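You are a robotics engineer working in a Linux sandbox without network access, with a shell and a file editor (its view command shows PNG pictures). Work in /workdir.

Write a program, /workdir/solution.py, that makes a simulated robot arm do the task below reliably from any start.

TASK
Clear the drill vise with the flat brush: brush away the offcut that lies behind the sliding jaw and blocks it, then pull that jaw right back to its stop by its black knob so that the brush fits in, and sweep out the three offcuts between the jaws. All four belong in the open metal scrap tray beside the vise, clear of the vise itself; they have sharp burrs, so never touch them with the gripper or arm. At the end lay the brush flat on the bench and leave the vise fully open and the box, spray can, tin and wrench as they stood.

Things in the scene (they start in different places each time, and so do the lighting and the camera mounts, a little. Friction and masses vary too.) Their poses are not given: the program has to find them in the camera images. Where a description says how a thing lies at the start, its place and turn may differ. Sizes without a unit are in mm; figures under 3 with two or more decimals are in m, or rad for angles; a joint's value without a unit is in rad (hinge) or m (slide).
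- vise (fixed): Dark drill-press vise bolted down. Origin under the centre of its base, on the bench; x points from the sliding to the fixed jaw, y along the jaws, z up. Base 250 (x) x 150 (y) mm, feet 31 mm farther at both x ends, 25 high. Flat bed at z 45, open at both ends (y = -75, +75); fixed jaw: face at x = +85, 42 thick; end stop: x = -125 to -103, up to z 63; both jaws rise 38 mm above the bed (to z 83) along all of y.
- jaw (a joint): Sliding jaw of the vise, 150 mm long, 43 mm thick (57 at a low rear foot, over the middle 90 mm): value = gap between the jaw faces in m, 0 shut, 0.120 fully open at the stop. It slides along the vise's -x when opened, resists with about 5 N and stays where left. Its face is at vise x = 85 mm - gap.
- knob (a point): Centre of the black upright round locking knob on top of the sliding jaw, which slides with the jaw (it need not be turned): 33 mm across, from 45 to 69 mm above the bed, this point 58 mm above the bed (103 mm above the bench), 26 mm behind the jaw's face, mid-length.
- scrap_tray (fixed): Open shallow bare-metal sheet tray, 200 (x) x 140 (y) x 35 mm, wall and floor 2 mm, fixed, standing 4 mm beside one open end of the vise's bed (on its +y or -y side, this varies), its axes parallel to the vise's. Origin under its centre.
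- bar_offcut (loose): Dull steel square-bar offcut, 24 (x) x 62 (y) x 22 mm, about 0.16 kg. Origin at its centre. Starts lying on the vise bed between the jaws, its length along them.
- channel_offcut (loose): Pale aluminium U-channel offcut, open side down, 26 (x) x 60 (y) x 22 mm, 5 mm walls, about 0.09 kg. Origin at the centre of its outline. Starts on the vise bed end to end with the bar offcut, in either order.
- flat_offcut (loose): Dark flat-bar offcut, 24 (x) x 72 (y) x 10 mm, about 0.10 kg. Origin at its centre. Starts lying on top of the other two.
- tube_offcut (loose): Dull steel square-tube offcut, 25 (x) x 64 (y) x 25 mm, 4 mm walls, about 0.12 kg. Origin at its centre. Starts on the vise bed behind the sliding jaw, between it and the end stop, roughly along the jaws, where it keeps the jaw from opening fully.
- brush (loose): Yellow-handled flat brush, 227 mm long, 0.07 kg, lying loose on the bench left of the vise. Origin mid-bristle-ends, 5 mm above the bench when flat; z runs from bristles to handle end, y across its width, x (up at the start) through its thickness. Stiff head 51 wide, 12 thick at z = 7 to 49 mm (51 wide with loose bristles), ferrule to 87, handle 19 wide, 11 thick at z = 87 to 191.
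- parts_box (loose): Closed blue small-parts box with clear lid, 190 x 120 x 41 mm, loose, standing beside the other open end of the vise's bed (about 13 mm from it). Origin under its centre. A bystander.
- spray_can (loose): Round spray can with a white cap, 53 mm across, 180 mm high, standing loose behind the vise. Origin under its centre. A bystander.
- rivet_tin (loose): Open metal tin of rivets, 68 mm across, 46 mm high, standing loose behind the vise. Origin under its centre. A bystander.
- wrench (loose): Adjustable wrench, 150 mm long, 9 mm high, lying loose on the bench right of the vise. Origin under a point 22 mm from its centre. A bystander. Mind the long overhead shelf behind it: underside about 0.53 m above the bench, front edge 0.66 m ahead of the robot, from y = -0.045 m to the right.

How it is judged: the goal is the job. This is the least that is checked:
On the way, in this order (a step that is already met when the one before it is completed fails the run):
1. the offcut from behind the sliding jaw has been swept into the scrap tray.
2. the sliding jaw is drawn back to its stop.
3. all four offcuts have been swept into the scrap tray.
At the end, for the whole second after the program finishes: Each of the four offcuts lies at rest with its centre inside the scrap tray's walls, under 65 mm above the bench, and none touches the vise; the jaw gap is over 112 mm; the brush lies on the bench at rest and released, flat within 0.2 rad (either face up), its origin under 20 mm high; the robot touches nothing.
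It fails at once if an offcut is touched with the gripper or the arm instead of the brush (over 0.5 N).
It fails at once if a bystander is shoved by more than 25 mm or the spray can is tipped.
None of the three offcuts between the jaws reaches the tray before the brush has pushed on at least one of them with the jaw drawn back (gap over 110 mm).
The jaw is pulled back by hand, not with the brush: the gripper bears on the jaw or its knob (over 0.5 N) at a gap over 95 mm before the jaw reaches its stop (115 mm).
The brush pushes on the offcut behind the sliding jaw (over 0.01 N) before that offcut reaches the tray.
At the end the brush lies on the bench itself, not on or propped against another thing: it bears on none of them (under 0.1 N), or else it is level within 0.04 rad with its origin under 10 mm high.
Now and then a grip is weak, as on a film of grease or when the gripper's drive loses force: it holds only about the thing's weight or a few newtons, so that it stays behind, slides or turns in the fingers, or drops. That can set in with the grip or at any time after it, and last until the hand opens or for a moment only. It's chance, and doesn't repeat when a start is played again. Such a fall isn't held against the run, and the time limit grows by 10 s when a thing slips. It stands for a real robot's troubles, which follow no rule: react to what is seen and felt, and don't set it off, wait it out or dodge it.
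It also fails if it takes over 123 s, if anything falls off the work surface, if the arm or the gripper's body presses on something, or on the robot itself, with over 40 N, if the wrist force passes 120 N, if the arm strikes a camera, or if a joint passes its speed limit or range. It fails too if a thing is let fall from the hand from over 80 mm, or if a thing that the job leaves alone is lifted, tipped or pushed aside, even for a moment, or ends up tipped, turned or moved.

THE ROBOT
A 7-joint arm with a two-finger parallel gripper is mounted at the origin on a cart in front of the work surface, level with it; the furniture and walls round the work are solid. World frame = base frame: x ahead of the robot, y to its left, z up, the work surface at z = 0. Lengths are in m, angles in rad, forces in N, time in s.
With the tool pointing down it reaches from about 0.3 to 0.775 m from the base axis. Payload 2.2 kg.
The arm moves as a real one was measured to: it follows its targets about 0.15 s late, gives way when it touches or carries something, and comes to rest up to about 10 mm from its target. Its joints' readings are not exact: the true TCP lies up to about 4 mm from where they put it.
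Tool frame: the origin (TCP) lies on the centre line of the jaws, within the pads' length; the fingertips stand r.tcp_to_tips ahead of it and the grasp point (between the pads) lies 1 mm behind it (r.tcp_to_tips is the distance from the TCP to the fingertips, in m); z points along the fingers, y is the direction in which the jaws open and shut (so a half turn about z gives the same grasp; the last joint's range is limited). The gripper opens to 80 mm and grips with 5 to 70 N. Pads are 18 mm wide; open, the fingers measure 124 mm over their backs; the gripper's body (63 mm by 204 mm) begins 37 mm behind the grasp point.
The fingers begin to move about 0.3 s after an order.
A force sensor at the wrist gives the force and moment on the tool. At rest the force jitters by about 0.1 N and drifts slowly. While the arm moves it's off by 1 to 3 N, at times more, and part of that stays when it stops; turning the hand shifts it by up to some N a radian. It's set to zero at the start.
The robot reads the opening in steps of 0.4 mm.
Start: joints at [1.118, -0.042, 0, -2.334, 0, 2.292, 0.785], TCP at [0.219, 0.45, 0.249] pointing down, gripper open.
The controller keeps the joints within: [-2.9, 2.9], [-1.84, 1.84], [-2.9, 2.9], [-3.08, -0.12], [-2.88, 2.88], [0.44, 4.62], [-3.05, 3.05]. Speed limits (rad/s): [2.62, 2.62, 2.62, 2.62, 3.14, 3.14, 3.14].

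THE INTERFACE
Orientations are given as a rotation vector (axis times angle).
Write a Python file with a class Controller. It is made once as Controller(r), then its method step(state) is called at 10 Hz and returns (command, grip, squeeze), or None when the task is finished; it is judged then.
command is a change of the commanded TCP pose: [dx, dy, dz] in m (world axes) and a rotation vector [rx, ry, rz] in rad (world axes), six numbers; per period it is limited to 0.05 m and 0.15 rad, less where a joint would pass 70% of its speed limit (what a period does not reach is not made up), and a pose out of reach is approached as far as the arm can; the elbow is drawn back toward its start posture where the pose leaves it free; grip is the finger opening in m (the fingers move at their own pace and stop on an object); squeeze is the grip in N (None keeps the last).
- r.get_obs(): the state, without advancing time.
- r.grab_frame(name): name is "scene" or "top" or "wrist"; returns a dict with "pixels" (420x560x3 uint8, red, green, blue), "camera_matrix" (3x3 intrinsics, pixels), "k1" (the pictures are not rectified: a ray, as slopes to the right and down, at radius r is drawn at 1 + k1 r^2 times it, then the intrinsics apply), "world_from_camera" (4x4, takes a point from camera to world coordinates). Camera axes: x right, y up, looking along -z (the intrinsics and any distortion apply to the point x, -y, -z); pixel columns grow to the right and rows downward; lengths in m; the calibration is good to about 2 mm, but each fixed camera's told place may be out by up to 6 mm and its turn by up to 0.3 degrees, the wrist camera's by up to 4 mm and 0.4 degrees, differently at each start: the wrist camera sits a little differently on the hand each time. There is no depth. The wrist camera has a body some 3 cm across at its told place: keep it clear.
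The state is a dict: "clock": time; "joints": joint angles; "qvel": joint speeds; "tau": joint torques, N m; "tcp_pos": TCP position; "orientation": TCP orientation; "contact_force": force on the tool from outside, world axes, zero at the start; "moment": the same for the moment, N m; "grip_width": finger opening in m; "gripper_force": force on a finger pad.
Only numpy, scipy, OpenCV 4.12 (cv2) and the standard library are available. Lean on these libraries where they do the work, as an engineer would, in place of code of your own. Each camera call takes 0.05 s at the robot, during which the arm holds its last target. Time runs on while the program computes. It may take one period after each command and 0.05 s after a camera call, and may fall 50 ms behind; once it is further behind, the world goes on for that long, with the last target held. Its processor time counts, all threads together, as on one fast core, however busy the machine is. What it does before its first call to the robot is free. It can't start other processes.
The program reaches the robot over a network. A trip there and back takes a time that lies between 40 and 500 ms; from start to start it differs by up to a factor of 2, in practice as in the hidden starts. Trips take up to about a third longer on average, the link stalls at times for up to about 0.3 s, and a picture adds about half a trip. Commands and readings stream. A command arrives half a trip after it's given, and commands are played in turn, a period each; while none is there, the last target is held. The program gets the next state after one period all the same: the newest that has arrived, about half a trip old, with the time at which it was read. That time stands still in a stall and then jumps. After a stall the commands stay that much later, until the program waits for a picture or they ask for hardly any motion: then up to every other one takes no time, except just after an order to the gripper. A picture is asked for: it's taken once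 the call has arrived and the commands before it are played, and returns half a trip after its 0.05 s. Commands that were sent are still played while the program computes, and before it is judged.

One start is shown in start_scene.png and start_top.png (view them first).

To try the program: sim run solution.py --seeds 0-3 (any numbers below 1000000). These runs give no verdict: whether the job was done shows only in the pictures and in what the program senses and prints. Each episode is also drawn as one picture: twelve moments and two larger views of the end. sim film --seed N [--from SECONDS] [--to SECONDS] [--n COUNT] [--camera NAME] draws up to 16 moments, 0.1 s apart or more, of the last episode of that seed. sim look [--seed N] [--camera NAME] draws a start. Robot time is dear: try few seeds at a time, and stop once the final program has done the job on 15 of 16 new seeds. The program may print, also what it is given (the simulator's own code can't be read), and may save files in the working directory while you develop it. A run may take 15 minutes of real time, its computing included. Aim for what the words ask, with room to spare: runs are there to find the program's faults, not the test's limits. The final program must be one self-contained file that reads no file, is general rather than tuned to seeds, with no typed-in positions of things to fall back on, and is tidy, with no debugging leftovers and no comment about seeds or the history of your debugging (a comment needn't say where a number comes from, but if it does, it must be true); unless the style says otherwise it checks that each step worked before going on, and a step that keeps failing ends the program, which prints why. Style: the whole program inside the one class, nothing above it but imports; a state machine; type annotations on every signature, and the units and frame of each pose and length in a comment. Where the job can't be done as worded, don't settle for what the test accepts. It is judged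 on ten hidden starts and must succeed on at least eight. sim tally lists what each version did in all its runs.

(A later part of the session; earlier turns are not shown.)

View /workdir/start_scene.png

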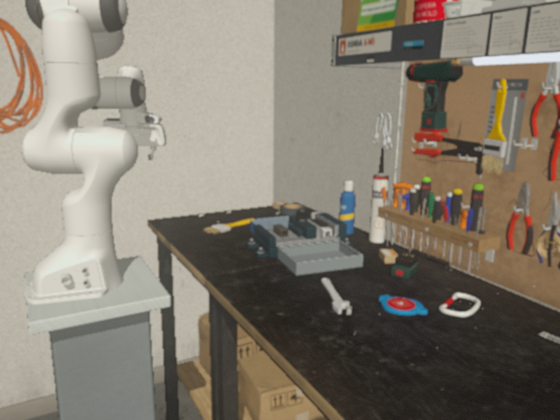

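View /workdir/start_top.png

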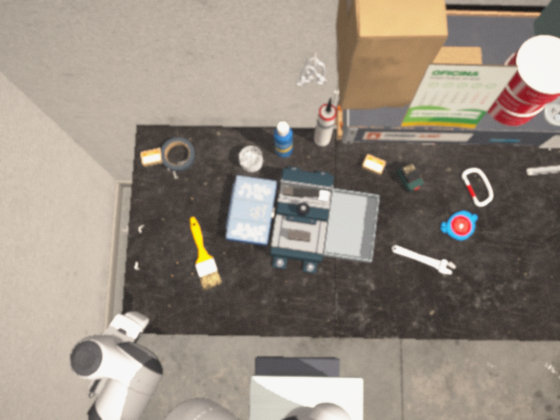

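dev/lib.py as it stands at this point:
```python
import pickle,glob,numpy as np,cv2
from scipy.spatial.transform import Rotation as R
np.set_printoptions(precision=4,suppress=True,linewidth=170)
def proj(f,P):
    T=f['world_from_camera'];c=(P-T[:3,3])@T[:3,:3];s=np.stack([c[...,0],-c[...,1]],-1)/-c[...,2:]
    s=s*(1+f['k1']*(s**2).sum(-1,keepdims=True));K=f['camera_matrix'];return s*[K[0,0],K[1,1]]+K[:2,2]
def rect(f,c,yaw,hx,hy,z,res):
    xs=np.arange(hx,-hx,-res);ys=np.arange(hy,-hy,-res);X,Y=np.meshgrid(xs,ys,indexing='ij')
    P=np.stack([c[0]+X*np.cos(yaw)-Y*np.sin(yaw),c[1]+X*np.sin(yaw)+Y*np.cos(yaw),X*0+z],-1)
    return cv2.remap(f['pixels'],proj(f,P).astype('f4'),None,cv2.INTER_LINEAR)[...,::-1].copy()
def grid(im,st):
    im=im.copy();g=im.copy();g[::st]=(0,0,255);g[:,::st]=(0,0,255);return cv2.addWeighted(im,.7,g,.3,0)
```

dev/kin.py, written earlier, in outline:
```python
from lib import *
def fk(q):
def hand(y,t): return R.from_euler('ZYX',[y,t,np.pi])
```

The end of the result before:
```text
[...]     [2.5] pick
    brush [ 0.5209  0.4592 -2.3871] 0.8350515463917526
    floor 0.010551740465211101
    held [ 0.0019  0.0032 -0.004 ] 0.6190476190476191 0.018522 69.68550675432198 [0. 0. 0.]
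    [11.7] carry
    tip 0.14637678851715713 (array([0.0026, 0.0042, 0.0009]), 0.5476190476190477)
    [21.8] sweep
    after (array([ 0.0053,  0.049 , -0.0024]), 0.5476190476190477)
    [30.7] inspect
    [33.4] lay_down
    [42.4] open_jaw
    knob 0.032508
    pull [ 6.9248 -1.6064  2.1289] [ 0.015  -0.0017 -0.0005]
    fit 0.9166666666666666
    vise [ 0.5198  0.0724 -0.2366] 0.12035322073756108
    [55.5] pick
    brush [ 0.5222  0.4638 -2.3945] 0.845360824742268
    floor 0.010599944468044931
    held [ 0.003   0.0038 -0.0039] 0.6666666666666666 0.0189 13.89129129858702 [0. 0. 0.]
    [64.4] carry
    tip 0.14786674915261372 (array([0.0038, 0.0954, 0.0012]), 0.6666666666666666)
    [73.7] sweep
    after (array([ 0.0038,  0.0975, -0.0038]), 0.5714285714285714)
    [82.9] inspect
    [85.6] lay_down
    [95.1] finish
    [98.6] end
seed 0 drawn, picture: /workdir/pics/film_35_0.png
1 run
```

View /workdir/pics/film_35_0.png

```bash
cd /workdir/dev; cat > show.py <<'E'
from lib import *
import sys
fn=sorted(glob.glob('data/run_*'))[int(sys.argv[1])]
log,fr=pickle.load(open(fn,'rb'))
ims=[]
for x in fr:
    im=x['f']['pixels'][...,::-1].copy(); cv2.putText(im,'%s %.1f'%(x['state'],x['obs']['clock']),(5,20),0,.7,(0,0,255),2); ims.append(im)
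while len(ims)%4: ims.append(ims[0]*0)
cv2.imwrite('/tmp/s.png',cv2.resize(np.vstack([np.hstack(ims[i:i+4]) for i in range(0,len(ims),4)]),None,fx=.85,fy=.85,interpolation=cv2.INTER_AREA))
E
cat > tr.py <<'E'
from lib import *
import sys
from kin import hand
np.set_printoptions(precision=1,suppress=True,linewidth=200,floatmode='fixed')
log,fr=pickle.load(open(sorted(glob.glob('data/run_*'))[int(sys.argv[1])],'rb'))
v=[x for x in fr if 'vise' in x['v']][-1]['v']['vise'];M=R.from_euler('z',-v[2]).as_matrix();o=np.r_[v[:2],0]
for l in log[::int(sys.argv[4]) if len(sys.argv)>4 else 1]:
    if float(sys.argv[2])<=l['clock']<=float(sys.argv[3]):
        print('%.2f'%l['clock'],l['state'][:5],'g',M@(l['goal'][:3]-o)*1e3,'m',M@(l['tcp_pos']-o)*1e3,'re',M@(R.from_rotvec(l['orientation'])*hand(*l['goal'][3:]).inv()).as_rotvec()*1e3,'b',M@l['bias'][:3]*1e3,'F',M@l['contact_force'],'M',M@l['moment']*10,'w%.1f f%.0f'%(l['grip_width']*1e3,l['gripper_force']))
E
python3 show.py -1; python3 tr.py -1 7 31 2; python3 tr.py -1 62 66
```

View /tmp/s.png

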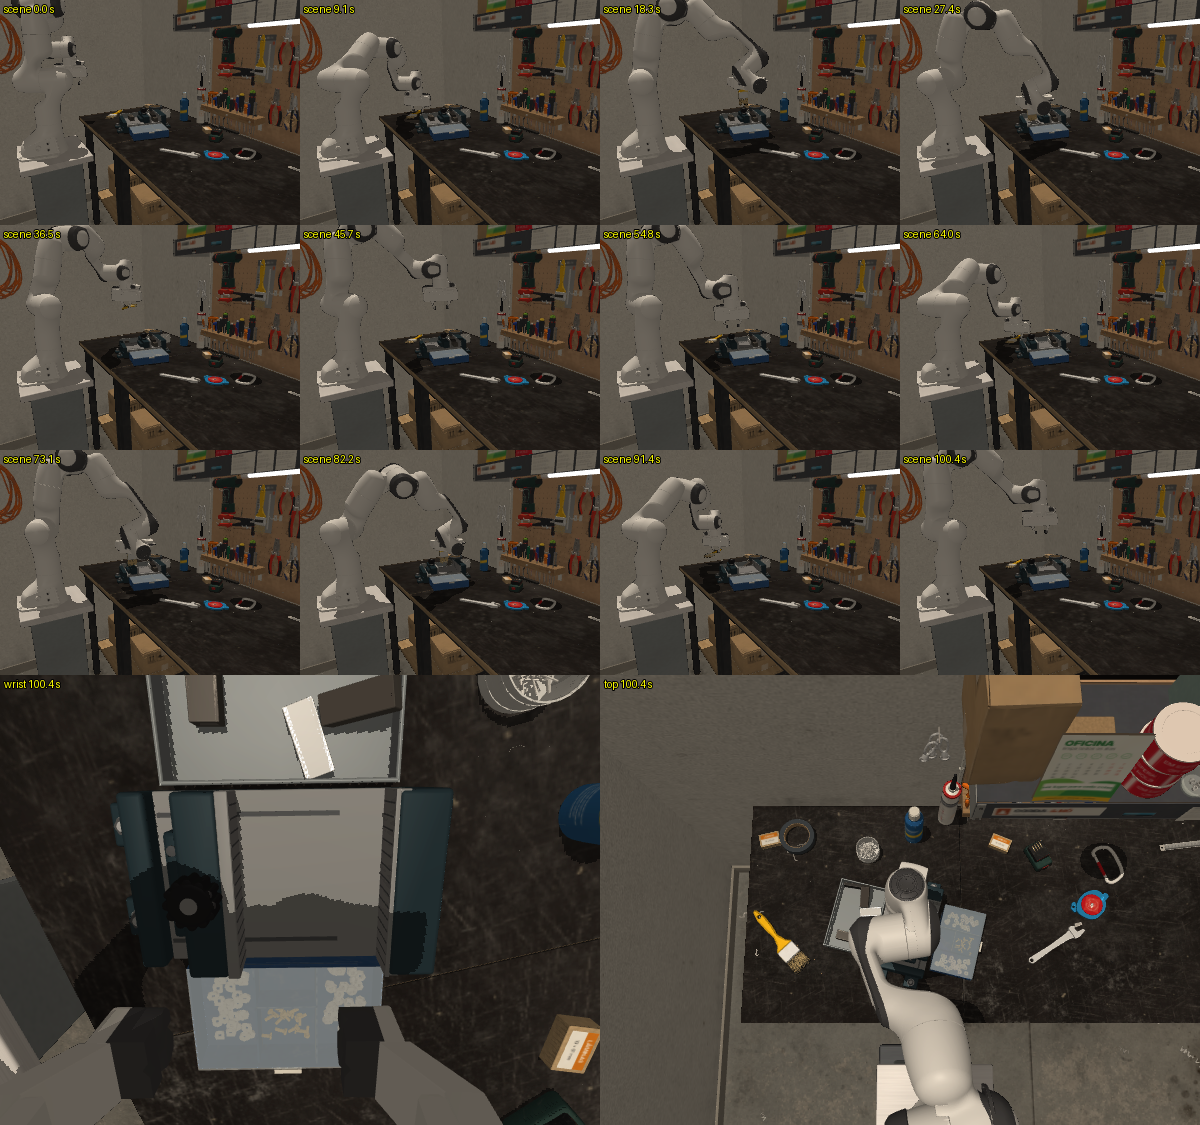

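```text
7.15 pick g [-89.8 376.0  25.1] m [-95.5 364.2  91.1] re [-10.3   9.1  -7.1] b [ 6.6  7.6 -5.2] F [-0.3 -3.4  1.6] M [-1.6 -0.5 -0.4] w49.9 f0
7.37 pick g [-89.6 376.3  22.0] m [-93.7 368.4  57.2] re [-8.5  6.5 -3.9] b [ 7.3  8.7 -5.7] F [-0.3 -4.1 -0.0] M [-1.4 -0.5 -0.3] w49.9 f0
7.58 pick g [-89.6 376.3  22.0] m [-90.9 372.9  31.3] re [-5.7  2.0 -0.4] b [ 7.3  9.0 -4.7] F [ 0.2 -4.2 -0.8] M [-1.4 -0.5 -0.3] w49.9 f0
7.77 pick g [-89.6 376.3  22.0] m [-88.6 376.5  19.2] re [-3.9 -2.6  2.5] b [ 6.9  9.0 -4.7] F [-1.0 -4.3 -0.5] M [-1.5 -0.5 -0.3] w49.9 f0
7.98 pick g [-89.6 376.3  22.0] m [-86.3 379.6  19.1] re [-0.8 -9.3  5.0] b [ 5.7  7.6 -3.1] F [-0.9 -4.8 -0.0] M [-1.4 -0.5 -0.4] w49.9 f0
8.18 pick g [-89.6 376.3  22.0] m [-85.7 380.1  19.7] re [ -0.9 -12.3   6.5] b [ 4.4  6.3 -2.7] F [-0.6 -4.2  0.1] M [-1.5 -0.4 -0.3] w49.9 f0
8.38 pick g [-89.6 376.3  22.0] m [-85.7 380.1  19.6] re [ -1.8 -13.3   7.1] b [ 3.2  5.2 -1.8] F [-0.8 -4.4  0.2] M [-1.6 -0.3 -0.4] w49.9 f0
8.56 pick g [-89.6 376.3  22.0] m [-85.9 380.2  19.6] re [ -0.8 -11.5   6.1] b [ 2.3  4.2 -1.2] F [-0.5 -4.4  0.2] M [-1.5 -0.4 -0.3] w49.9 f0
8.78 pick g [-89.6 376.3  20.0] m [-86.3 380.4  19.6] re [ 1.4 -8.0  3.9] b [ 1.9  3.7 -1.0] F [-0.3 -4.2 -0.1] M [-1.6 -0.4 -0.3] w49.9 f0
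8.97 pick g [-89.6 376.3  16.0] m [-86.5 380.5  19.5] re [ 3.1 -5.1  2.2] b [ 1.9  3.7 -1.0] F [-0.5 -4.9  0.1] M [-1.6 -0.4 -0.3] w49.9 f0
9.18 pick g [-89.6 376.3  12.0] m [-86.9 380.3  19.2] re [ 3.6 -2.8  1.0] b [ 1.9  3.7 -1.0] F [-0.7 -4.6  0.2] M [-1.5 -0.5 -0.2] w49.9 f0
9.37 pick g [-89.6 376.3   8.0] m [-87.9 378.9  17.6] re [ 0.5 -0.3  0.7] b [ 1.9  3.7 -1.0] F [-0.4 -4.5 -0.0] M [-1.6 -0.4 -0.3] w49.9 f0
9.58 pick g [-89.6 376.3   4.0] m [-89.1 377.1  15.6] re [-3.7  2.3  0.6] b [ 1.9  3.7 -1.0] F [-0.5 -4.5  0.1] M [-1.5 -0.5 -0.3] w49.9 f0
9.78 pick g [-89.6 376.3  -0.0] m [-89.9 375.9  12.8] re [-6.7  4.2  0.5] b [ 1.9  3.7 -1.0] F [-0.7 -4.5  0.1] M [-1.5 -0.6 -0.3] w49.9 f0
9.98 pick g [-89.6 376.3  10.7] m [-90.1 375.6  10.6] re [-6.8  3.9  0.4] b [ 1.9  3.7 -1.0] F [-2.2 -6.0  5.7] M [-5.9  1.1 -1.1] w49.9 f3
10.15 pick g [-89.6 376.3  11.2] m [-90.1 375.6  10.5] re [-7.2  3.5 -0.0] b [ 1.9  3.7 -1.0] F [-2.0 -6.3  6.7] M [-5.9  1.5 -0.5] w49.9 f3
10.38 pick g [-89.6 376.3  11.6] m [-90.1 375.6  10.4] re [-7.3  3.5 -0.0] b [ 1.9  3.7 -1.0] F [-2.9 -7.9 10.0] M [-9.4  3.6 -0.5] w49.9 f5
10.58 pick g [-89.6 376.3  11.6] m [-90.0 375.7  10.6] re [-6.6  3.9 -1.3] b [ 1.9  3.7 -1.0] F [-2.0 -6.4  3.7] M [-6.2  1.7 -1.1] w49.9 f2
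10.78 pick g [-89.6 376.3  11.6] m [-90.0 375.8  10.7] re [-6.5  3.9 -2.0] b [ 1.9  3.7 -1.0] F [-1.9 -6.2  3.3] M [-6.0  1.5 -1.0] w49.9 f2
10.97 pick g [-89.6 376.3  11.6] m [-90.0 375.8  10.7] re [-6.4  3.9 -2.2] b [ 1.9  3.7 -1.0] F [-1.9 -6.6  3.5] M [-6.1  1.6 -1.1] w49.9 f2
11.18 pick g [-89.6 376.3  11.6] m [-89.3 375.8  10.8] re [-5.1  2.7 -0.9] b [ 1.9  3.7 -1.0] F [-0.7 -4.4 -0.1] M [-1.5 -0.6 -0.3] w40.8 f0
11.38 pick g [-89.6 376.3  11.6] m [-89.8 376.2  10.9] re [-4.4  3.2  0.4] b [ 1.9  3.7 -1.0] F [-0.8 -4.8 -0.0] M [-1.8 -0.9 -0.3] w21.2 f0
11.55 pick g [-89.6 376.3  11.6] m [-89.9 376.2  10.9] re [-4.3  3.3  0.4] b [ 1.9  3.7 -1.0] F [-0.6 -4.2  0.2] M [-1.5 -0.4 -0.4] w18.5 f70
12.26 carry g [-89.6 376.3  31.6] m [-89.8 376.2  10.8] re [-4.2  3.3  0.4] b [ 2.0  3.7 -0.6] F [-0.8 -4.6  0.9] M [-2.1 -0.1 -0.4] w18.5 f70
12.46 carry g [-89.6 376.3  71.6] m [-89.8 376.2  10.8] re [-4.3  3.3  0.4] b [ 2.0  3.7 -0.4] F [-1.2 -4.7  0.7] M [-2.1  0.0 -0.4] w18.5 f70
12.62 carry g [-89.6 376.3  91.6] m [-89.3 376.9  11.6] re [-2.5  2.0  0.4] b [1.9 3.5 1.5] F [-1.0 -4.4 -1.0] M [-1.5 -0.5 -0.3] w18.5 f70
12.83 carry g [-88.3 370.5  96.2] m [-83.1 385.2  35.1] re [ 5.4 -5.9 78.5] b [-0.7 -0.1 -1.5] F [-1.9 -4.1 -0.3] M [-1.0 -0.9 -0.3] w18.5 f70
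13.05 carry g [-85.2 356.9 106.8] m [-80.8 388.7  77.5] re [-25.3  17.9 259.4] b [-3.9 -4.5 -0.6] F [-0.2 -4.9  0.6] M [-1.4 -0.5 -0.4] w18.5 f70
13.22 carry g [-80.8 337.5 121.6] m [-83.3 384.6  93.0] re [-73.5  80.1 514.4] b [-4.5 -6.1  0.0] F [-0.9 -4.4  0.6] M [-1.1 -0.3 -0.3] w18.5 f70
13.45 carry g [-76.3 318.2 135.9] m [-85.1 368.8  88.7] re [-106.5  171.4  693.8] b [-3.3 -3.2  0.7] F [-1.4 -3.2 -0.2] M [-1.6 -0.2 -0.1] w18.5 f70
13.66 carry g [-71.9 298.8 149.7] m [-80.5 352.4 103.5] re [-85.5 217.1 754.5] b [-2.1 -2.1  0.5] F [-1.1 -4.3 -0.8] M [-1.4  0.2 -0.2] w18.5 f70
13.87 carry g [-67.5 279.4 163.0] m [-78.4 331.6 122.5] re [-30.5 236.8 748.8] b [-1.3 -1.3  0.3] F [-2.7 -4.5 -0.4] M [-2.0  1.6 -0.3] w18.5 f70
14.07 carry g [-63.1 260.0 175.7] m [-75.2 313.0 135.6] re [ 27.4 241.6 748.6] b [-0.9 -0.8  0.2] F [-1.9 -1.7  0.3] M [-1.6  2.9 -0.3] w18.5 f70
14.23 carry g [-58.6 240.7 188.0] m [-70.6 298.0 146.8] re [ 83.9 233.7 789.3] b [-0.5 -0.5  0.1] F [-2.6 -2.9 -1.8] M [-1.0  4.1 -0.4] w18.5 f70
14.47 carry g [-54.2 221.3 199.8] m [-64.9 277.7 160.9] re [143.4 177.8 751.4] b [-0.4 -0.3  0.1] F [-1.4 -1.7 -0.3] M [ 1.1  5.1 -0.3] w18.5 f70
14.66 carry g [-49.8 201.9 211.2] m [-62.6 256.7 172.3] re [191.1 145.0 759.1] b [-0.2 -0.2  0.0] F [-3.3 -2.5 -1.7] M [ 2.7  5.7 -0.3] w18.5 f70
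14.86 carry g [-45.4 182.6 222.0] m [-60.0 235.1 187.8] re [231.2  99.9 754.4] b [-0.1 -0.1  0.0] F [-3.1 -2.2 -3.2] M [ 5.1  5.2 -0.4] w18.5 f70
15.07 carry g [-40.9 163.2 232.3] m [-55.6 211.0 205.8] re [237.4  33.9 749.7] b [-0.1 -0.1  0.0] F [-2.2 -0.3 -0.3] M [ 6.8  3.7 -0.3] w18.5 f70
15.27 carry g [-36.5 143.8 242.1] m [-50.3 190.1 217.6] re [228.7 -32.6 753.4] b [-0.1 -0.1  0.0] F [-1.1 -0.2 -2.4] M [ 9.2  2.2 -0.3] w18.5 f70
15.45 carry g [-32.1 124.4 251.4] m [-44.1 170.4 226.9] re [216.7 -93.2 772.6] b [-0.0 -0.0  0.0] F [ 0.2  0.8 -1.0] M [10.3 -0.3 -0.1] w18.5 f70
15.62 carry g [-27.7 105.1 260.2] m [-39.4 152.0 235.9] re [ 193.5 -151.4  801.6] b [-0.0 -0.0  0.0] F [ 2.0  0.2 -1.7] M [10.8 -3.2  0.1] w18.5 f70
15.87 carry g [-23.2  85.7 268.6] m [-34.6 128.5 245.7] re [ 131.3 -188.5  743.9] b [-0.0 -0.0  0.0] F [ 1.1  0.7 -3.1] M [10.3 -7.0  0.1] w18.5 f70
16.04 carry g [-18.8  66.3 276.4] m [-30.9 111.8 251.5] re [  85.2 -223.9  770.4] b [-0.0 -0.0  0.0] F [ 1.9 -1.5 -1.7] M [ 8.9 -9.8  0.3] w18.5 f70
16.26 carry g [-14.4  46.9 283.7] m [-25.5  91.5 257.9] re [  22.2 -233.4  742.2] b [-0.0 -0.0  0.0] F [ 1.7 -1.6 -3.3] M [  6.3 -12.8   0.2] w18.5 f70
16.40 carry g [-10.0  27.6 290.6] m [-20.8  77.8 261.9] re [ -33.0 -257.2  814.7] b [-0.0 -0.0  0.0] F [-0.6 -2.9 -1.3] M [  3.9 -14.1   0.3] w18.5 f70
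16.64 carry g [ -5.5   8.2 296.9] m [ -7.9  53.9 265.9] re [-104.5 -225.3  773.7] b [-0.0 -0.0  0.0] F [ 1.8 -1.0 -2.6] M [ -0.2 -16.8   0.1] w18.5 f70
16.85 carry g [ -1.1 -11.2 302.8] m [ -2.4  30.4 276.8] re [-147.0 -175.3  781.2] b [-0.0 -0.0  0.0] F [ 1.9 -2.4 -1.9] M [ -4.2 -15.6   0.5] w18.5 f70
17.06 carry g [  3.3 -30.6 308.1] m [  3.1   9.6 285.0] re [-182.9 -137.0  779.2] b [-0.0 -0.0  0.0] F [ 2.0 -3.6 -1.7] M [ -8.4 -14.7   0.2] w18.5 f70
17.27 carry g [  6.4 -44.1 311.6] m [  6.0  -8.9 291.1] re [-180.7  -88.0  697.2] b [-0.0 -0.0  0.0] F [ 0.8 -2.5 -1.6] M [-12.1 -12.3   0.1] w18.5 f70
17.43 carry g [  7.7 -49.9 313.0] m [  7.9 -22.9 296.1] re [-148.3  -53.6  561.5] b [-0.0 -0.0  0.0] F [ 0.4 -2.8 -4.6] M [-14.5  -9.6   0.0] w18.5 f70
17.66 carry g [  7.7 -49.9 302.8] m [  9.6 -40.4 302.5] re [-69.3 -23.4 282.1] b [-0.0 -0.0  0.0] F [-0.5 -1.0 -2.4] M [-16.6  -5.3  -0.3] w18.5 f70
17.86 carry g [  7.7 -49.9 279.0] m [  8.0 -48.5 306.4] re [-21.8  -5.3 110.9] b [-0.1 -0.4  1.0] F [ 0.5 -1.5 -3.2] M [-17.2  -2.4  -0.3] w18.5 f70
18.06 carry g [  7.7 -49.9 255.2] m [  5.9 -49.9 306.8] re [-6.5  5.9 41.4] b [ 0.6 -0.3  1.8] F [ 0.2 -2.1 -2.3] M [-16.7  -1.2  -0.3] w18.5 f70
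18.27 carry g [  7.7 -49.9 245.0] m [  3.4 -48.9 295.9] re [-14.3  19.5  24.0] b [ 2.2 -0.6 -0.1] F [ 0.6 -2.3 -2.3] M [-16.4  -0.9  -0.2] w18.5 f70
18.38 carry g [  7.7 -49.9 245.0] m [  2.6 -49.0 284.1] re [-15.8  22.8   3.3] b [ 3.6 -1.0 -2.4] F [ 1.3 -1.2 -0.6] M [-16.8  -0.6  -0.6] w18.5 f70
18.67 carry g [  7.7 -49.9 245.0] m [  0.6 -49.1 249.9] re [ -6.3  24.5 -24.5] b [ 5.7 -1.1 -0.2] F [ 0.3 -2.5 -4.0] M [-18.1  -0.1  -0.1] w18.5 f70
18.82 carry g [  7.7 -49.9 245.0] m [  2.7 -49.4 243.9] re [  1.0  17.4 -25.9] b [ 7.1 -1.2 -0.6] F [ 0.4 -1.1 -3.0] M [-17.6  -0.0  -0.4] w18.5 f70
19.06 carry g [  7.7 -49.9 245.0] m [  6.5 -49.7 244.9] re [ 11.2   7.8 -28.7] b [ 7.1 -1.3 -0.0] F [ 0.3 -2.4 -2.4] M [-17.4   0.0  -0.2] w18.5 f70
19.26 carry g [  7.7 -49.9 245.0] m [  9.9 -49.4 247.7] re [ 15.3  -0.1 -31.6] b [ 6.1 -1.4 -1.4] F [ 0.0 -2.1 -2.7] M [-17.1  -0.0  -0.5] w18.5 f70
19.45 carry g [  7.7 -49.9 245.0] m [ 11.6 -49.2 247.7] re [ 17.3  -2.5 -30.1] b [ 4.8 -1.7 -2.1] F [ 0.2 -1.9 -2.6] M [-17.4  -0.0  -0.5] w18.5 f70
19.65 carry g [  7.7 -49.9 245.0] m [ 11.5 -49.4 247.4] re [ 14.2  -5.2 -22.1] b [ 3.8 -1.8 -2.6] F [ 0.7 -1.7 -2.6] M [-17.2  -0.1  -0.5] w18.5 f70
19.87 carry g [  7.7 -49.9 241.0] m [ 10.0 -49.6 246.2] re [  7.9  -6.6 -11.4] b [ 3.8 -1.8 -2.6] F [ 0.5 -2.8 -2.9] M [-17.4  -0.3  -0.5] w18.5 f70
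20.06 carry g [  7.7 -49.9 237.0] m [  8.9 -49.8 245.4] re [ 3.4 -7.7 -3.7] b [ 3.8 -1.8 -2.6] F [ 1.0 -2.1 -2.9] M [-17.4  -0.5  -0.4] w18.5 f70
20.21 carry g [  7.7 -49.9 233.0] m [  8.3 -49.9 244.8] re [ 0.2 -8.4 -0.5] b [ 3.8 -1.8 -2.6] F [ 0.5 -1.9 -2.4] M [-17.1  -0.5  -0.4] w18.5 f70
20.46 carry g [  7.7 -49.9 229.0] m [  7.8 -49.8 240.1] re [-3.0 -2.0 -0.2] b [ 3.8 -1.8 -2.6] F [ 0.5 -2.0 -2.7] M [-17.3  -0.5  -0.5] w18.5 f70
20.67 carry g [  7.7 -49.9 225.0] m [  7.8 -49.9 235.6] re [-3.1  0.5 -0.2] b [ 3.8 -1.8 -2.6] F [ 0.9 -1.9 -3.0] M [-17.3  -0.5  -0.5] w18.5 f70
20.87 carry g [  7.7 -49.9 221.0] m [  7.9 -49.9 231.7] re [-3.6  0.9 -0.0] b [ 3.8 -1.8 -2.6] F [ 0.7 -2.0 -2.8] M [-17.2  -0.6  -0.5] w18.5 f70
21.04 carry g [  7.7 -49.9 217.0] m [  8.1 -49.7 229.6] re [-1.7  0.3  0.3] b [ 3.8 -1.8 -2.6] F [ 0.2 -2.2 -0.4] M [-13.0  -0.4   0.1] w18.5 f70
21.25 carry g [  7.7 -49.9 231.0] m [  7.9 -50.1 229.4] re [ 3.6 -1.0  2.4] b [ 3.8 -1.8 -2.6] F [ 0.0 -2.5  2.8] M [-6.6 -0.4  1.3] w18.5 f70
21.47 carry g [  7.7 -49.9 239.4] m [  7.7 -50.4 229.2] re [ 9.9 -2.4  3.9] b [ 3.8 -1.8 -2.6] F [-0.9 -3.2  6.2] M [-0.0 -0.2  2.5] w18.5 f70
21.67 carry g [  7.7 -49.9 244.4] m [  7.9 -50.6 229.3] re [15.5 -3.5  4.7] b [ 3.8 -1.8 -2.6] F [-0.1 -2.4  3.3] M [-5.2 -0.3  1.3] w18.5 f70
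22.15 sweep g [ -0.5 -55.7 244.4] m [ 12.5 -49.4 238.0] re [ 15.8 -24.3   4.8] b [ 1.3 -2.1 -1.9] F [ 0.5 -1.8 -3.0] M [-17.1  -0.6  -0.5] w18.5 f70
22.51 sweep g [-19.8 -69.2 244.4] m [ 12.6 -49.7 239.9] re [ 14.5 -26.7   6.5] b [-1.2 -2.7  0.2] F [ 0.6 -1.7 -2.5] M [-17.3  -0.6  -0.4] w18.5 f70
22.68 sweep g [-44.6 -86.5 244.4] m [ 11.6 -50.5 239.4] re [ 12.5 -23.7   8.3] b [-3.0 -3.2  1.4] F [ 1.3 -2.2 -2.7] M [-17.1  -0.7  -0.9] w18.5 f70
22.91 sweep g [-58.3 -96.1 244.4] m [ -0.8 -60.9 236.4] re [-3.1 -8.6  4.9] b [-3.6 -2.2  3.8] F [ 0.6 -1.2 -1.4] M [-17.4  -0.7  -1.0] w18.5 f70
23.10 sweep g [-61.1 -98.1 241.6] m [-24.3 -77.5 237.1] re [-15.9  12.3   2.3] b [-5.0 -1.6  5.9] F [-0.8 -0.9 -2.4] M [-17.4  -0.5  -0.2] w18.5 f70
23.28 sweep g [-61.1 -98.1 227.5] m [-44.9 -91.9 240.0] re [-20.0  24.5  -5.9] b [-5.4 -0.7  6.2] F [-0.2 -3.3 -2.5] M [-17.4  -0.4  -0.1] w18.5 f70
23.49 sweep g [-61.1 -98.1 207.8] m [-56.9 -96.0 243.0] re [-20.3  24.0  -7.6] b [-4.8 -0.9  5.7] F [ 0.4 -1.3 -2.3] M [-16.9  -0.4  -0.3] w18.5 f70
23.71 sweep g [-61.1 -98.1 199.4] m [-63.3 -95.8 240.1] re [-21.3  16.4  -4.9] b [-4.5 -2.4  6.1] F [-0.2 -2.5 -2.1] M [-17.4  -0.5  -0.4] w18.5 f70
23.91 sweep g [-61.1 -98.1 199.4] m [-67.8 -95.2 230.0] re [-16.2   7.8  -3.2] b [-2.3 -3.1  4.9] F [ 1.6 -2.6 -2.1] M [-16.8  -0.5  -0.4] w18.5 f70
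24.06 sweep g [-61.1 -98.1 199.4] m [-70.2 -95.0 215.6] re [-8.6  7.1 -5.5] b [ 0.7 -3.3  6.4] F [-0.3 -1.6 -4.0] M [-18.0  -0.4   0.0] w18.5 f70
24.30 sweep g [-61.1 -98.1 199.4] m [-67.0 -97.1 206.2] re [ 4.4  4.7 -7.4] b [ 1.5 -3.1  4.9] F [ 1.0 -2.0 -3.0] M [-17.6  -0.4  -0.4] w18.5 f70
24.45 sweep g [-61.1 -98.1 199.4] m [-64.8 -98.2 206.4] re [ 3.3  0.8 -6.8] b [ 2.0 -3.2  1.8] F [ 0.6 -2.3 -2.5] M [-17.2  -0.4  -0.6] w18.5 f70
24.68 sweep g [-61.1 -98.1 199.4] m [-63.3 -98.8 207.2] re [ 1.7 -3.2 -6.4] b [ 2.9 -2.9 -0.2] F [ 0.1 -1.6 -2.6] M [-17.3  -0.4  -0.3] w18.5 f70
24.88 sweep g [-61.1 -98.1 199.4] m [-61.6 -98.7 208.3] re [ 0.5 -8.7 -3.2] b [ 2.7 -2.6 -3.0] F [ 0.9 -1.7 -2.3] M [-17.2  -0.5  -0.6] w18.5 f70
25.11 sweep g [-61.1 -98.1 199.4] m [-62.1 -98.6 205.5] re [ 0.4 -4.8  0.6] b [ 3.3 -2.5 -4.8] F [ 0.5 -2.0 -3.3] M [-17.4  -0.4  -0.4] w18.5 f70
25.31 sweep g [-61.1 -98.1 199.4] m [-61.1 -98.6 203.0] re [ 2.1 -2.5  2.0] b [ 3.1 -2.3 -5.6] F [ 0.8 -2.1 -2.3] M [-17.3  -0.5  -0.5] w18.5 f70
25.51 sweep g [-61.1 -86.4 199.4] m [-60.9 -98.2 200.7] re [ 1.2 -0.4  4.3] b [ 2.9 -2.4 -5.8] F [ 1.1 -2.4 -2.5] M [-17.2  -0.6  -0.4] w18.5 f70
25.71 sweep g [-61.1 -74.6 199.4] m [-60.7 -98.1 198.2] re [1.2 2.9 4.0] b [ 2.9 -2.3 -5.2] F [ 0.2 -2.2 -2.7] M [-17.3  -0.7  -0.4] w18.5 f70
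25.78 sweep g [-61.2 -63.0 198.4] m [-60.4 -98.1 197.7] re [1.5 3.3 3.9] b [ 2.7 -2.3 -4.6] F [ 0.7 -1.6 -2.5] M [-17.4  -0.5  -0.4] w18.5 f70
26.11 sweep g [-61.2 -51.4 196.9] m [-60.8 -91.3 196.5] re [ 0.3  2.4 15.4] b [ 2.6 -3.0 -3.8] F [ 1.5 -2.7 -2.0] M [-17.3  -0.8  -0.4] w18.5 f70
26.31 sweep g [-61.2 -39.8 195.4] m [-61.8 -79.8 196.5] re [-2.7 -1.4 34.3] b [ 3.0 -3.0 -3.3] F [ 0.9 -2.0 -3.1] M [-17.3  -1.1  -0.3] w18.5 f70
26.51 sweep g [-61.2 -28.1 195.4] m [-61.9 -69.3 196.7] re [-0.6 -0.3 36.5] b [ 3.3 -2.5 -2.9] F [ 0.9 -1.5 -2.5] M [-17.3  -1.1  -0.4] w18.5 f70
26.71 sweep g [-61.2 -16.4 195.4] m [-62.1 -58.8 196.1] re [ 1.2  0.8 33.0] b [ 3.5 -1.7 -2.7] F [ 0.3 -2.2 -2.9] M [-17.4  -1.2  -0.5] w18.5 f70
26.88 sweep g [-61.3  -4.7 195.4] m [-61.9 -48.6 195.2] re [ 3.1  1.5 25.2] b [ 3.5 -1.0 -2.7] F [-0.1 -1.8 -2.8] M [-17.3  -1.0  -0.4] w18.5 f70
26.92 sweep g [-61.3   7.0 195.4] m [-61.8 -46.6 195.1] re [ 3.5  1.8 23.2] b [ 3.5 -1.5 -2.6] F [ 0.5 -1.4 -3.0] M [-17.4  -0.9  -0.3] w18.5 f70
27.31 sweep g [-61.3  18.7 195.4] m [-60.8 -22.4 194.5] re [9.2 2.5 6.3] b [ 3.3 -1.6 -2.3] F [ 1.1 -1.7 -3.7] M [-17.3  -0.7  -0.4] w18.5 f70
27.49 sweep g [-61.3  30.4 195.4] m [-60.6 -11.1 194.5] re [9.2 1.8 3.7] b [ 3.0 -1.2 -2.1] F [ 0.4 -1.7 -1.6] M [-17.6  -0.4  -0.2] w18.5 f70
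27.71 sweep g [-61.4  42.1 195.4] m [-60.5   1.2 194.4] re [7.8 1.3 1.9] b [ 2.9 -1.3 -1.8] F [ 0.1 -2.1 -2.2] M [-17.7  -0.6  -0.5] w18.5 f70
27.89 sweep g [-61.4  53.9 195.4] m [-60.4  11.6 194.5] re [6.8 1.0 0.5] b [ 2.7 -1.0 -1.7] F [ 1.2 -2.6 -2.7] M [-17.7  -0.5  -0.4] w18.5 f70
28.10 sweep g [-61.4  65.6 195.4] m [-60.6  24.1 194.6] re [ 5.0  0.8 -0.4] b [ 2.6 -0.9 -1.6] F [ 1.3 -2.3 -2.5] M [-17.7  -0.5  -0.5] w18.5 f70
28.27 sweep g [-61.4  77.3 195.4] m [-60.9  34.0 194.8] re [ 3.5  0.5 -0.7] b [ 2.5  0.1 -1.5] F [-0.3 -2.3 -3.3] M [-17.7  -0.5  -0.5] w18.5 f70
28.42 sweep g [-61.4  89.0 195.4] m [-61.4  42.6 195.1] re [ 2.6  0.5 -1.1] b [ 2.7 -0.4 -1.5] F [-0.3 -2.5 -1.8] M [-17.4  -0.5  -0.5] w18.5 f70
28.71 sweep g [-61.5 100.7 195.4] m [-63.0  59.9 195.4] re [ 0.6  0.8 -1.6] b [ 3.2 -0.9 -1.5] F [ 0.6 -1.7 -2.6] M [-17.4  -0.6  -0.5] w18.5 f70
28.87 sweep g [-61.5 112.4 195.4] m [-64.0  69.1 195.5] re [-0.9  1.2 -2.8] b [ 4.1 -0.1 -1.6] F [-0.0 -2.2 -2.7] M [-17.3  -0.5  -0.4] w18.5 f70
29.10 sweep g [-61.5 124.1 195.4] m [-64.7  82.7 196.2] re [-4.3  0.3 -3.2] b [ 5.0  0.7 -1.8] F [ 1.2 -1.4 -2.2] M [-17.3  -0.5  -0.4] w18.5 f70
29.30 sweep g [-61.5 129.9 195.4] m [-64.7  92.9 197.0] re [-7.6 -1.0 -3.3] b [ 5.5  0.7 -2.4] F [-0.0 -2.5 -2.1] M [-17.3  -0.5  -0.4] w18.5 f70
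29.50 sweep g [-61.5 129.9 195.4] m [-64.2 104.4 197.7] re [-10.0  -2.5  -2.5] b [ 5.9  1.1 -3.1] F [-0.2 -1.1 -2.3] M [-17.4  -0.5  -0.5] w18.5 f70
29.68 sweep g [-61.5 129.6 198.4] m [-63.7 116.4 197.5] re [-9.9 -2.9 -1.0] b [ 6.3  1.7 -3.5] F [ 0.1 -1.9 -3.4] M [-17.3  -0.5  -0.4] w18.5 f70
29.88 sweep g [-61.5 127.9 213.6] m [-63.1 126.7 196.8] re [-8.5 -2.6  0.4] b [ 6.7  2.4 -3.7] F [ 0.8 -1.0 -3.1] M [-17.2  -0.6  -0.4] w18.5 f70
30.11 sweep g [-61.5 124.9 240.9] m [-62.2 128.6 195.6] re [-6.2 -1.3 -0.3] b [ 6.8  2.6 -3.7] F [ 0.6 -2.4 -2.6] M [-17.4  -0.6  -0.5] w18.5 f70
30.15 sweep g [-61.5 121.9 268.2] m [-62.0 128.7 195.5] re [-5.8 -1.1 -0.5] b [ 6.7  2.6 -3.6] F [ 0.4 -2.3 -2.4] M [-17.3  -0.5  -0.4] w18.5 f70
30.49 sweep g [-61.5 120.3 283.3] m [-57.2 129.1 198.3] re [-1.8 -7.6 -7.5] b [ 4.9  2.4 -3.1] F [ 0.6 -1.4 -3.1] M [-17.7  -0.4  -0.4] w18.5 f70
30.69 inspe g [-60.3 118.9 286.4] m [-51.5 129.7 215.3] re [ 33.3 -19.7  -9.7] b [ 2.4  1.3 -2.6] F [-0.7 -1.6 -3.1] M [-18.2  -0.3  -0.3] w18.5 f70
62.03 pick g [-89.5 381.0  14.0] m [-88.0 383.4  21.5] re [-0.9  0.8  0.1] b [ 3.0  5.6 -3.4] F [-0.6 -4.2  0.2] M [-1.5 -0.5 -0.3] w49.9 f0
62.13 pick g [-89.5 381.0  12.0] m [-88.0 383.3  21.3] re [-0.9  0.9  0.1] b [ 3.0  5.6 -3.4] F [-0.4 -4.4  0.4] M [-1.5 -0.5 -0.3] w49.9 f0
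62.21 pick g [-89.5 381.0  10.0] m [-88.2 383.0  20.7] re [-1.3  1.1  0.1] b [ 3.0  5.6 -3.4] F [-0.5 -4.2  0.6] M [-1.5 -0.5 -0.3] w49.9 f0
62.28 pick g [-89.5 381.0   8.0] m [-88.4 382.8  19.5] re [-1.5  1.3  0.2] b [ 3.0  5.6 -3.4] F [-0.5 -4.3  0.4] M [-1.6 -0.5 -0.3] w49.9 f0
62.42 pick g [-89.5 381.0   6.0] m [-88.8 382.3  16.3] re [-1.7  1.6  0.1] b [ 3.0  5.6 -3.4] F [-1.0 -3.8  0.6] M [-1.5 -0.5 -0.4] w49.9 f0
62.52 pick g [-89.5 381.0   4.0] m [-89.0 382.0  14.1] re [-1.6  1.6  0.2] b [ 3.0  5.6 -3.4] F [-0.0 -4.0  0.1] M [-1.6 -0.5 -0.4] w49.9 f0
62.63 pick g [-89.5 381.0   2.0] m [-89.2 381.7  11.8] re [-1.4  1.6  0.1] b [ 3.0  5.6 -3.4] F [-0.8 -4.4  0.4] M [-1.5 -0.5 -0.3] w49.9 f0
62.71 pick g [-89.5 381.0  10.7] m [-89.2 381.5  10.6] re [-1.1  1.4  0.2] b [ 3.0  5.6 -3.4] F [-3.6 -7.6  9.7] M [-10.7   3.2  -1.8] w49.9 f6
62.83 pick g [-89.5 381.0  10.9] m [-89.2 381.6  10.6] re [-1.5  0.8 -0.5] b [ 3.0  5.6 -3.4] F [-1.6 -5.3  4.9] M [-4.5  0.1 -0.8] w49.9 f2
62.92 pick g [-89.5 381.0  11.3] m [-89.2 381.6  10.5] re [-1.8  0.4 -0.7] b [ 3.0  5.6 -3.4] F [-1.6 -5.3  5.3] M [-4.5  0.3 -0.6] w49.9 f3
63.01 pick g [-89.5 381.0  11.5] m [-89.3 381.5  10.5] re [-2.0  0.3 -0.7] b [ 3.0  5.6 -3.4] F [-1.7 -5.5  6.6] M [-5.0  0.8 -0.6] w49.9 f3
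63.12 pick g [-89.5 381.0  11.6] m [-89.3 381.5  10.4] re [-2.0  0.4 -0.7] b [ 3.0  5.6 -3.4] F [-2.2 -6.4  8.7] M [-6.7  1.7 -0.6] w49.9 f4
63.20 pick g [-89.5 381.0  11.6] m [-89.2 381.6  10.6] re [-1.6  0.4 -0.9] b [ 3.0  5.6 -3.4] F [-3.3 -7.9  6.7] M [-10.2   3.7  -1.3] w49.9 f3
63.33 pick g [-89.5 381.0  11.6] m [-89.2 381.7  10.6] re [-1.3  0.8 -2.5] b [ 3.0  5.6 -3.4] F [-2.7 -7.3  5.8] M [-8.8  2.6 -1.5] w49.9 f3
63.41 pick g [-89.5 381.0  11.6] m [-89.2 381.7  10.6] re [-1.2  0.8 -3.1] b [ 3.0  5.6 -3.4] F [-2.6 -6.7  5.6] M [-8.3  2.4 -1.4] w49.9 f3
63.53 pick g [-89.5 381.0  11.6] m [-89.1 381.7  10.6] re [-1.2  0.8 -3.6] b [ 3.0  5.6 -3.4] F [-2.7 -7.0  5.6] M [-8.5  2.5 -1.4] w49.9 f3
63.62 pick g [-89.5 381.0  11.6] m [-89.1 381.8  10.6] re [-1.2  0.8 -3.8] b [ 3.0  5.6 -3.4] F [-2.6 -7.1  5.6] M [-8.8  2.7 -1.5] w49.9 f3
63.72 pick g [-89.5 381.0  11.6] m [-89.1 381.8  10.6] re [-1.2  0.8 -4.0] b [ 3.0  5.6 -3.4] F [-3.0 -7.7  5.8] M [-9.1  2.8 -1.5] w49.9 f3
63.81 pick g [-89.5 381.0  11.6] m [-89.1 381.8  10.6] re [-1.2  0.7 -4.2] b [ 3.0  5.6 -3.4] F [-2.9 -7.4  5.5] M [-9.3  2.9 -1.5] w49.9 f3
63.92 pick g [-89.5 381.0  11.6] m [-88.0 381.3  10.7] re [-0.9 -0.8 -2.6] b [ 3.0  5.6 -3.4] F [-0.3 -4.7  0.6] M [-2.0 -1.3 -0.3] w43.1 f0
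64.00 pick g [-89.5 381.0  11.6] m [-88.0 381.4  10.8] re [-0.2 -0.2 -1.4] b [ 3.0  5.6 -3.4] F [-0.5 -4.7  0.7] M [-2.0 -1.4 -0.3] w35.9 f0
64.13 pick g [-89.5 381.0  11.6] m [-88.4 381.7  10.8] re [ 0.1  0.1 -0.3] b [ 3.0  5.6 -3.4] F [-0.7 -3.9  0.6] M [-2.1 -1.3 -0.3] w22.7 f0
64.22 pick g [-89.5 381.0  11.6] m [-88.5 381.8  10.7] re [ 0.2  0.1 -0.0] b [ 3.0  5.6 -3.4] F [-0.3 -4.6  0.5] M [-2.4 -1.2 -0.4] w18.5 f70
64.33 pick g [-89.5 381.0  11.6] m [-88.5 381.8  10.7] re [ 0.2  0.1 -0.2] b [ 3.0  5.6 -3.4] F [-0.7 -5.0  1.6] M [-2.5 -0.9 -0.3] w18.5 f70
64.42 carry g [-89.5 381.0  18.3] m [-88.5 381.8  10.7] re [ 0.2  0.1 -0.2] b [ 2.8  5.3 -3.1] F [-0.7 -4.9  1.8] M [-2.9 -0.8 -0.4] w18.5 f70
64.99 carry g [-89.5 381.0  31.6] m [-88.8 382.1  10.7] re [0.7 0.1 0.6] b [ 2.7  5.1 -2.9] F [-0.9 -4.5  1.0] M [-1.9 -0.9 -0.2] w18.9 f14
65.11 carry g [-89.5 381.0  51.6] m [-88.8 382.1  10.7] re [0.7 0.1 0.6] b [ 2.6  4.9 -2.8] F [-0.5 -4.7  1.0] M [-1.8 -0.8 -0.3] w18.9 f14
65.18 carry g [-89.5 381.0  71.6] m [-88.8 382.1  10.7] re [0.7 0.1 0.6] b [ 2.5  4.8 -2.7] F [-0.7 -4.4  1.3] M [-1.9 -0.8 -0.3] w18.9 f14
65.28 carry g [-89.5 381.0  84.9] m [-88.7 382.2  10.9] re [ 1.1 -0.1  0.5] b [ 2.4  4.7 -2.7] F [-0.7 -4.8 -0.3] M [-1.9 -0.5 -0.3] w18.9 f14
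65.41 carry g [-89.5 381.0  91.6] m [-87.9 383.5  12.4] re [ 4.2 -1.8  0.3] b [ 2.1  4.2 -1.1] F [-0.5 -4.6 -1.7] M [-2.0 -0.4 -0.3] w18.9 f14
65.50 carry g [-89.4 379.1  93.1] m [-86.2 386.0  18.5] re [ 5.6 -3.3 26.3] b [ 1.3  3.0 -1.8] F [ 0.2 -5.5 -1.2] M [-2.6  0.1 -0.3] w18.9 f14
65.57 carry g [-89.1 375.2  96.2] m [-83.7 389.4  28.2] re [ 4.5 -3.4 78.1] b [-0.0  1.1 -1.1] F [-0.3 -4.9 -0.3] M [-1.2 -0.8 -0.3] w18.5 f70
65.57 carry g [-88.8 369.3 100.8] m [-83.7 389.4  28.2] re [-12.5   9.6 155.8] b [-0.9 -0.2 -0.6] F [-0.3 -4.9 -0.3] M [-1.2 -0.8 -0.3] w18.5 f70
65.79 carry g [-88.4 361.4 106.9] m [-80.0 394.9  75.5] re [-22.1  17.7 258.8] b [-2.7 -2.9 -2.4] F [ 1.2 -3.5  2.4] M [-1.3 -0.7 -0.4] w18.1 f70
65.90 carry g [-87.8 351.6 114.3] m [-81.8 392.7  88.9] re [-50.1  48.0 388.0] b [-3.6 -4.3 -1.2] F [-0.8 -3.9  1.0] M [-1.5 -0.4 -0.3] w18.1 f70
```

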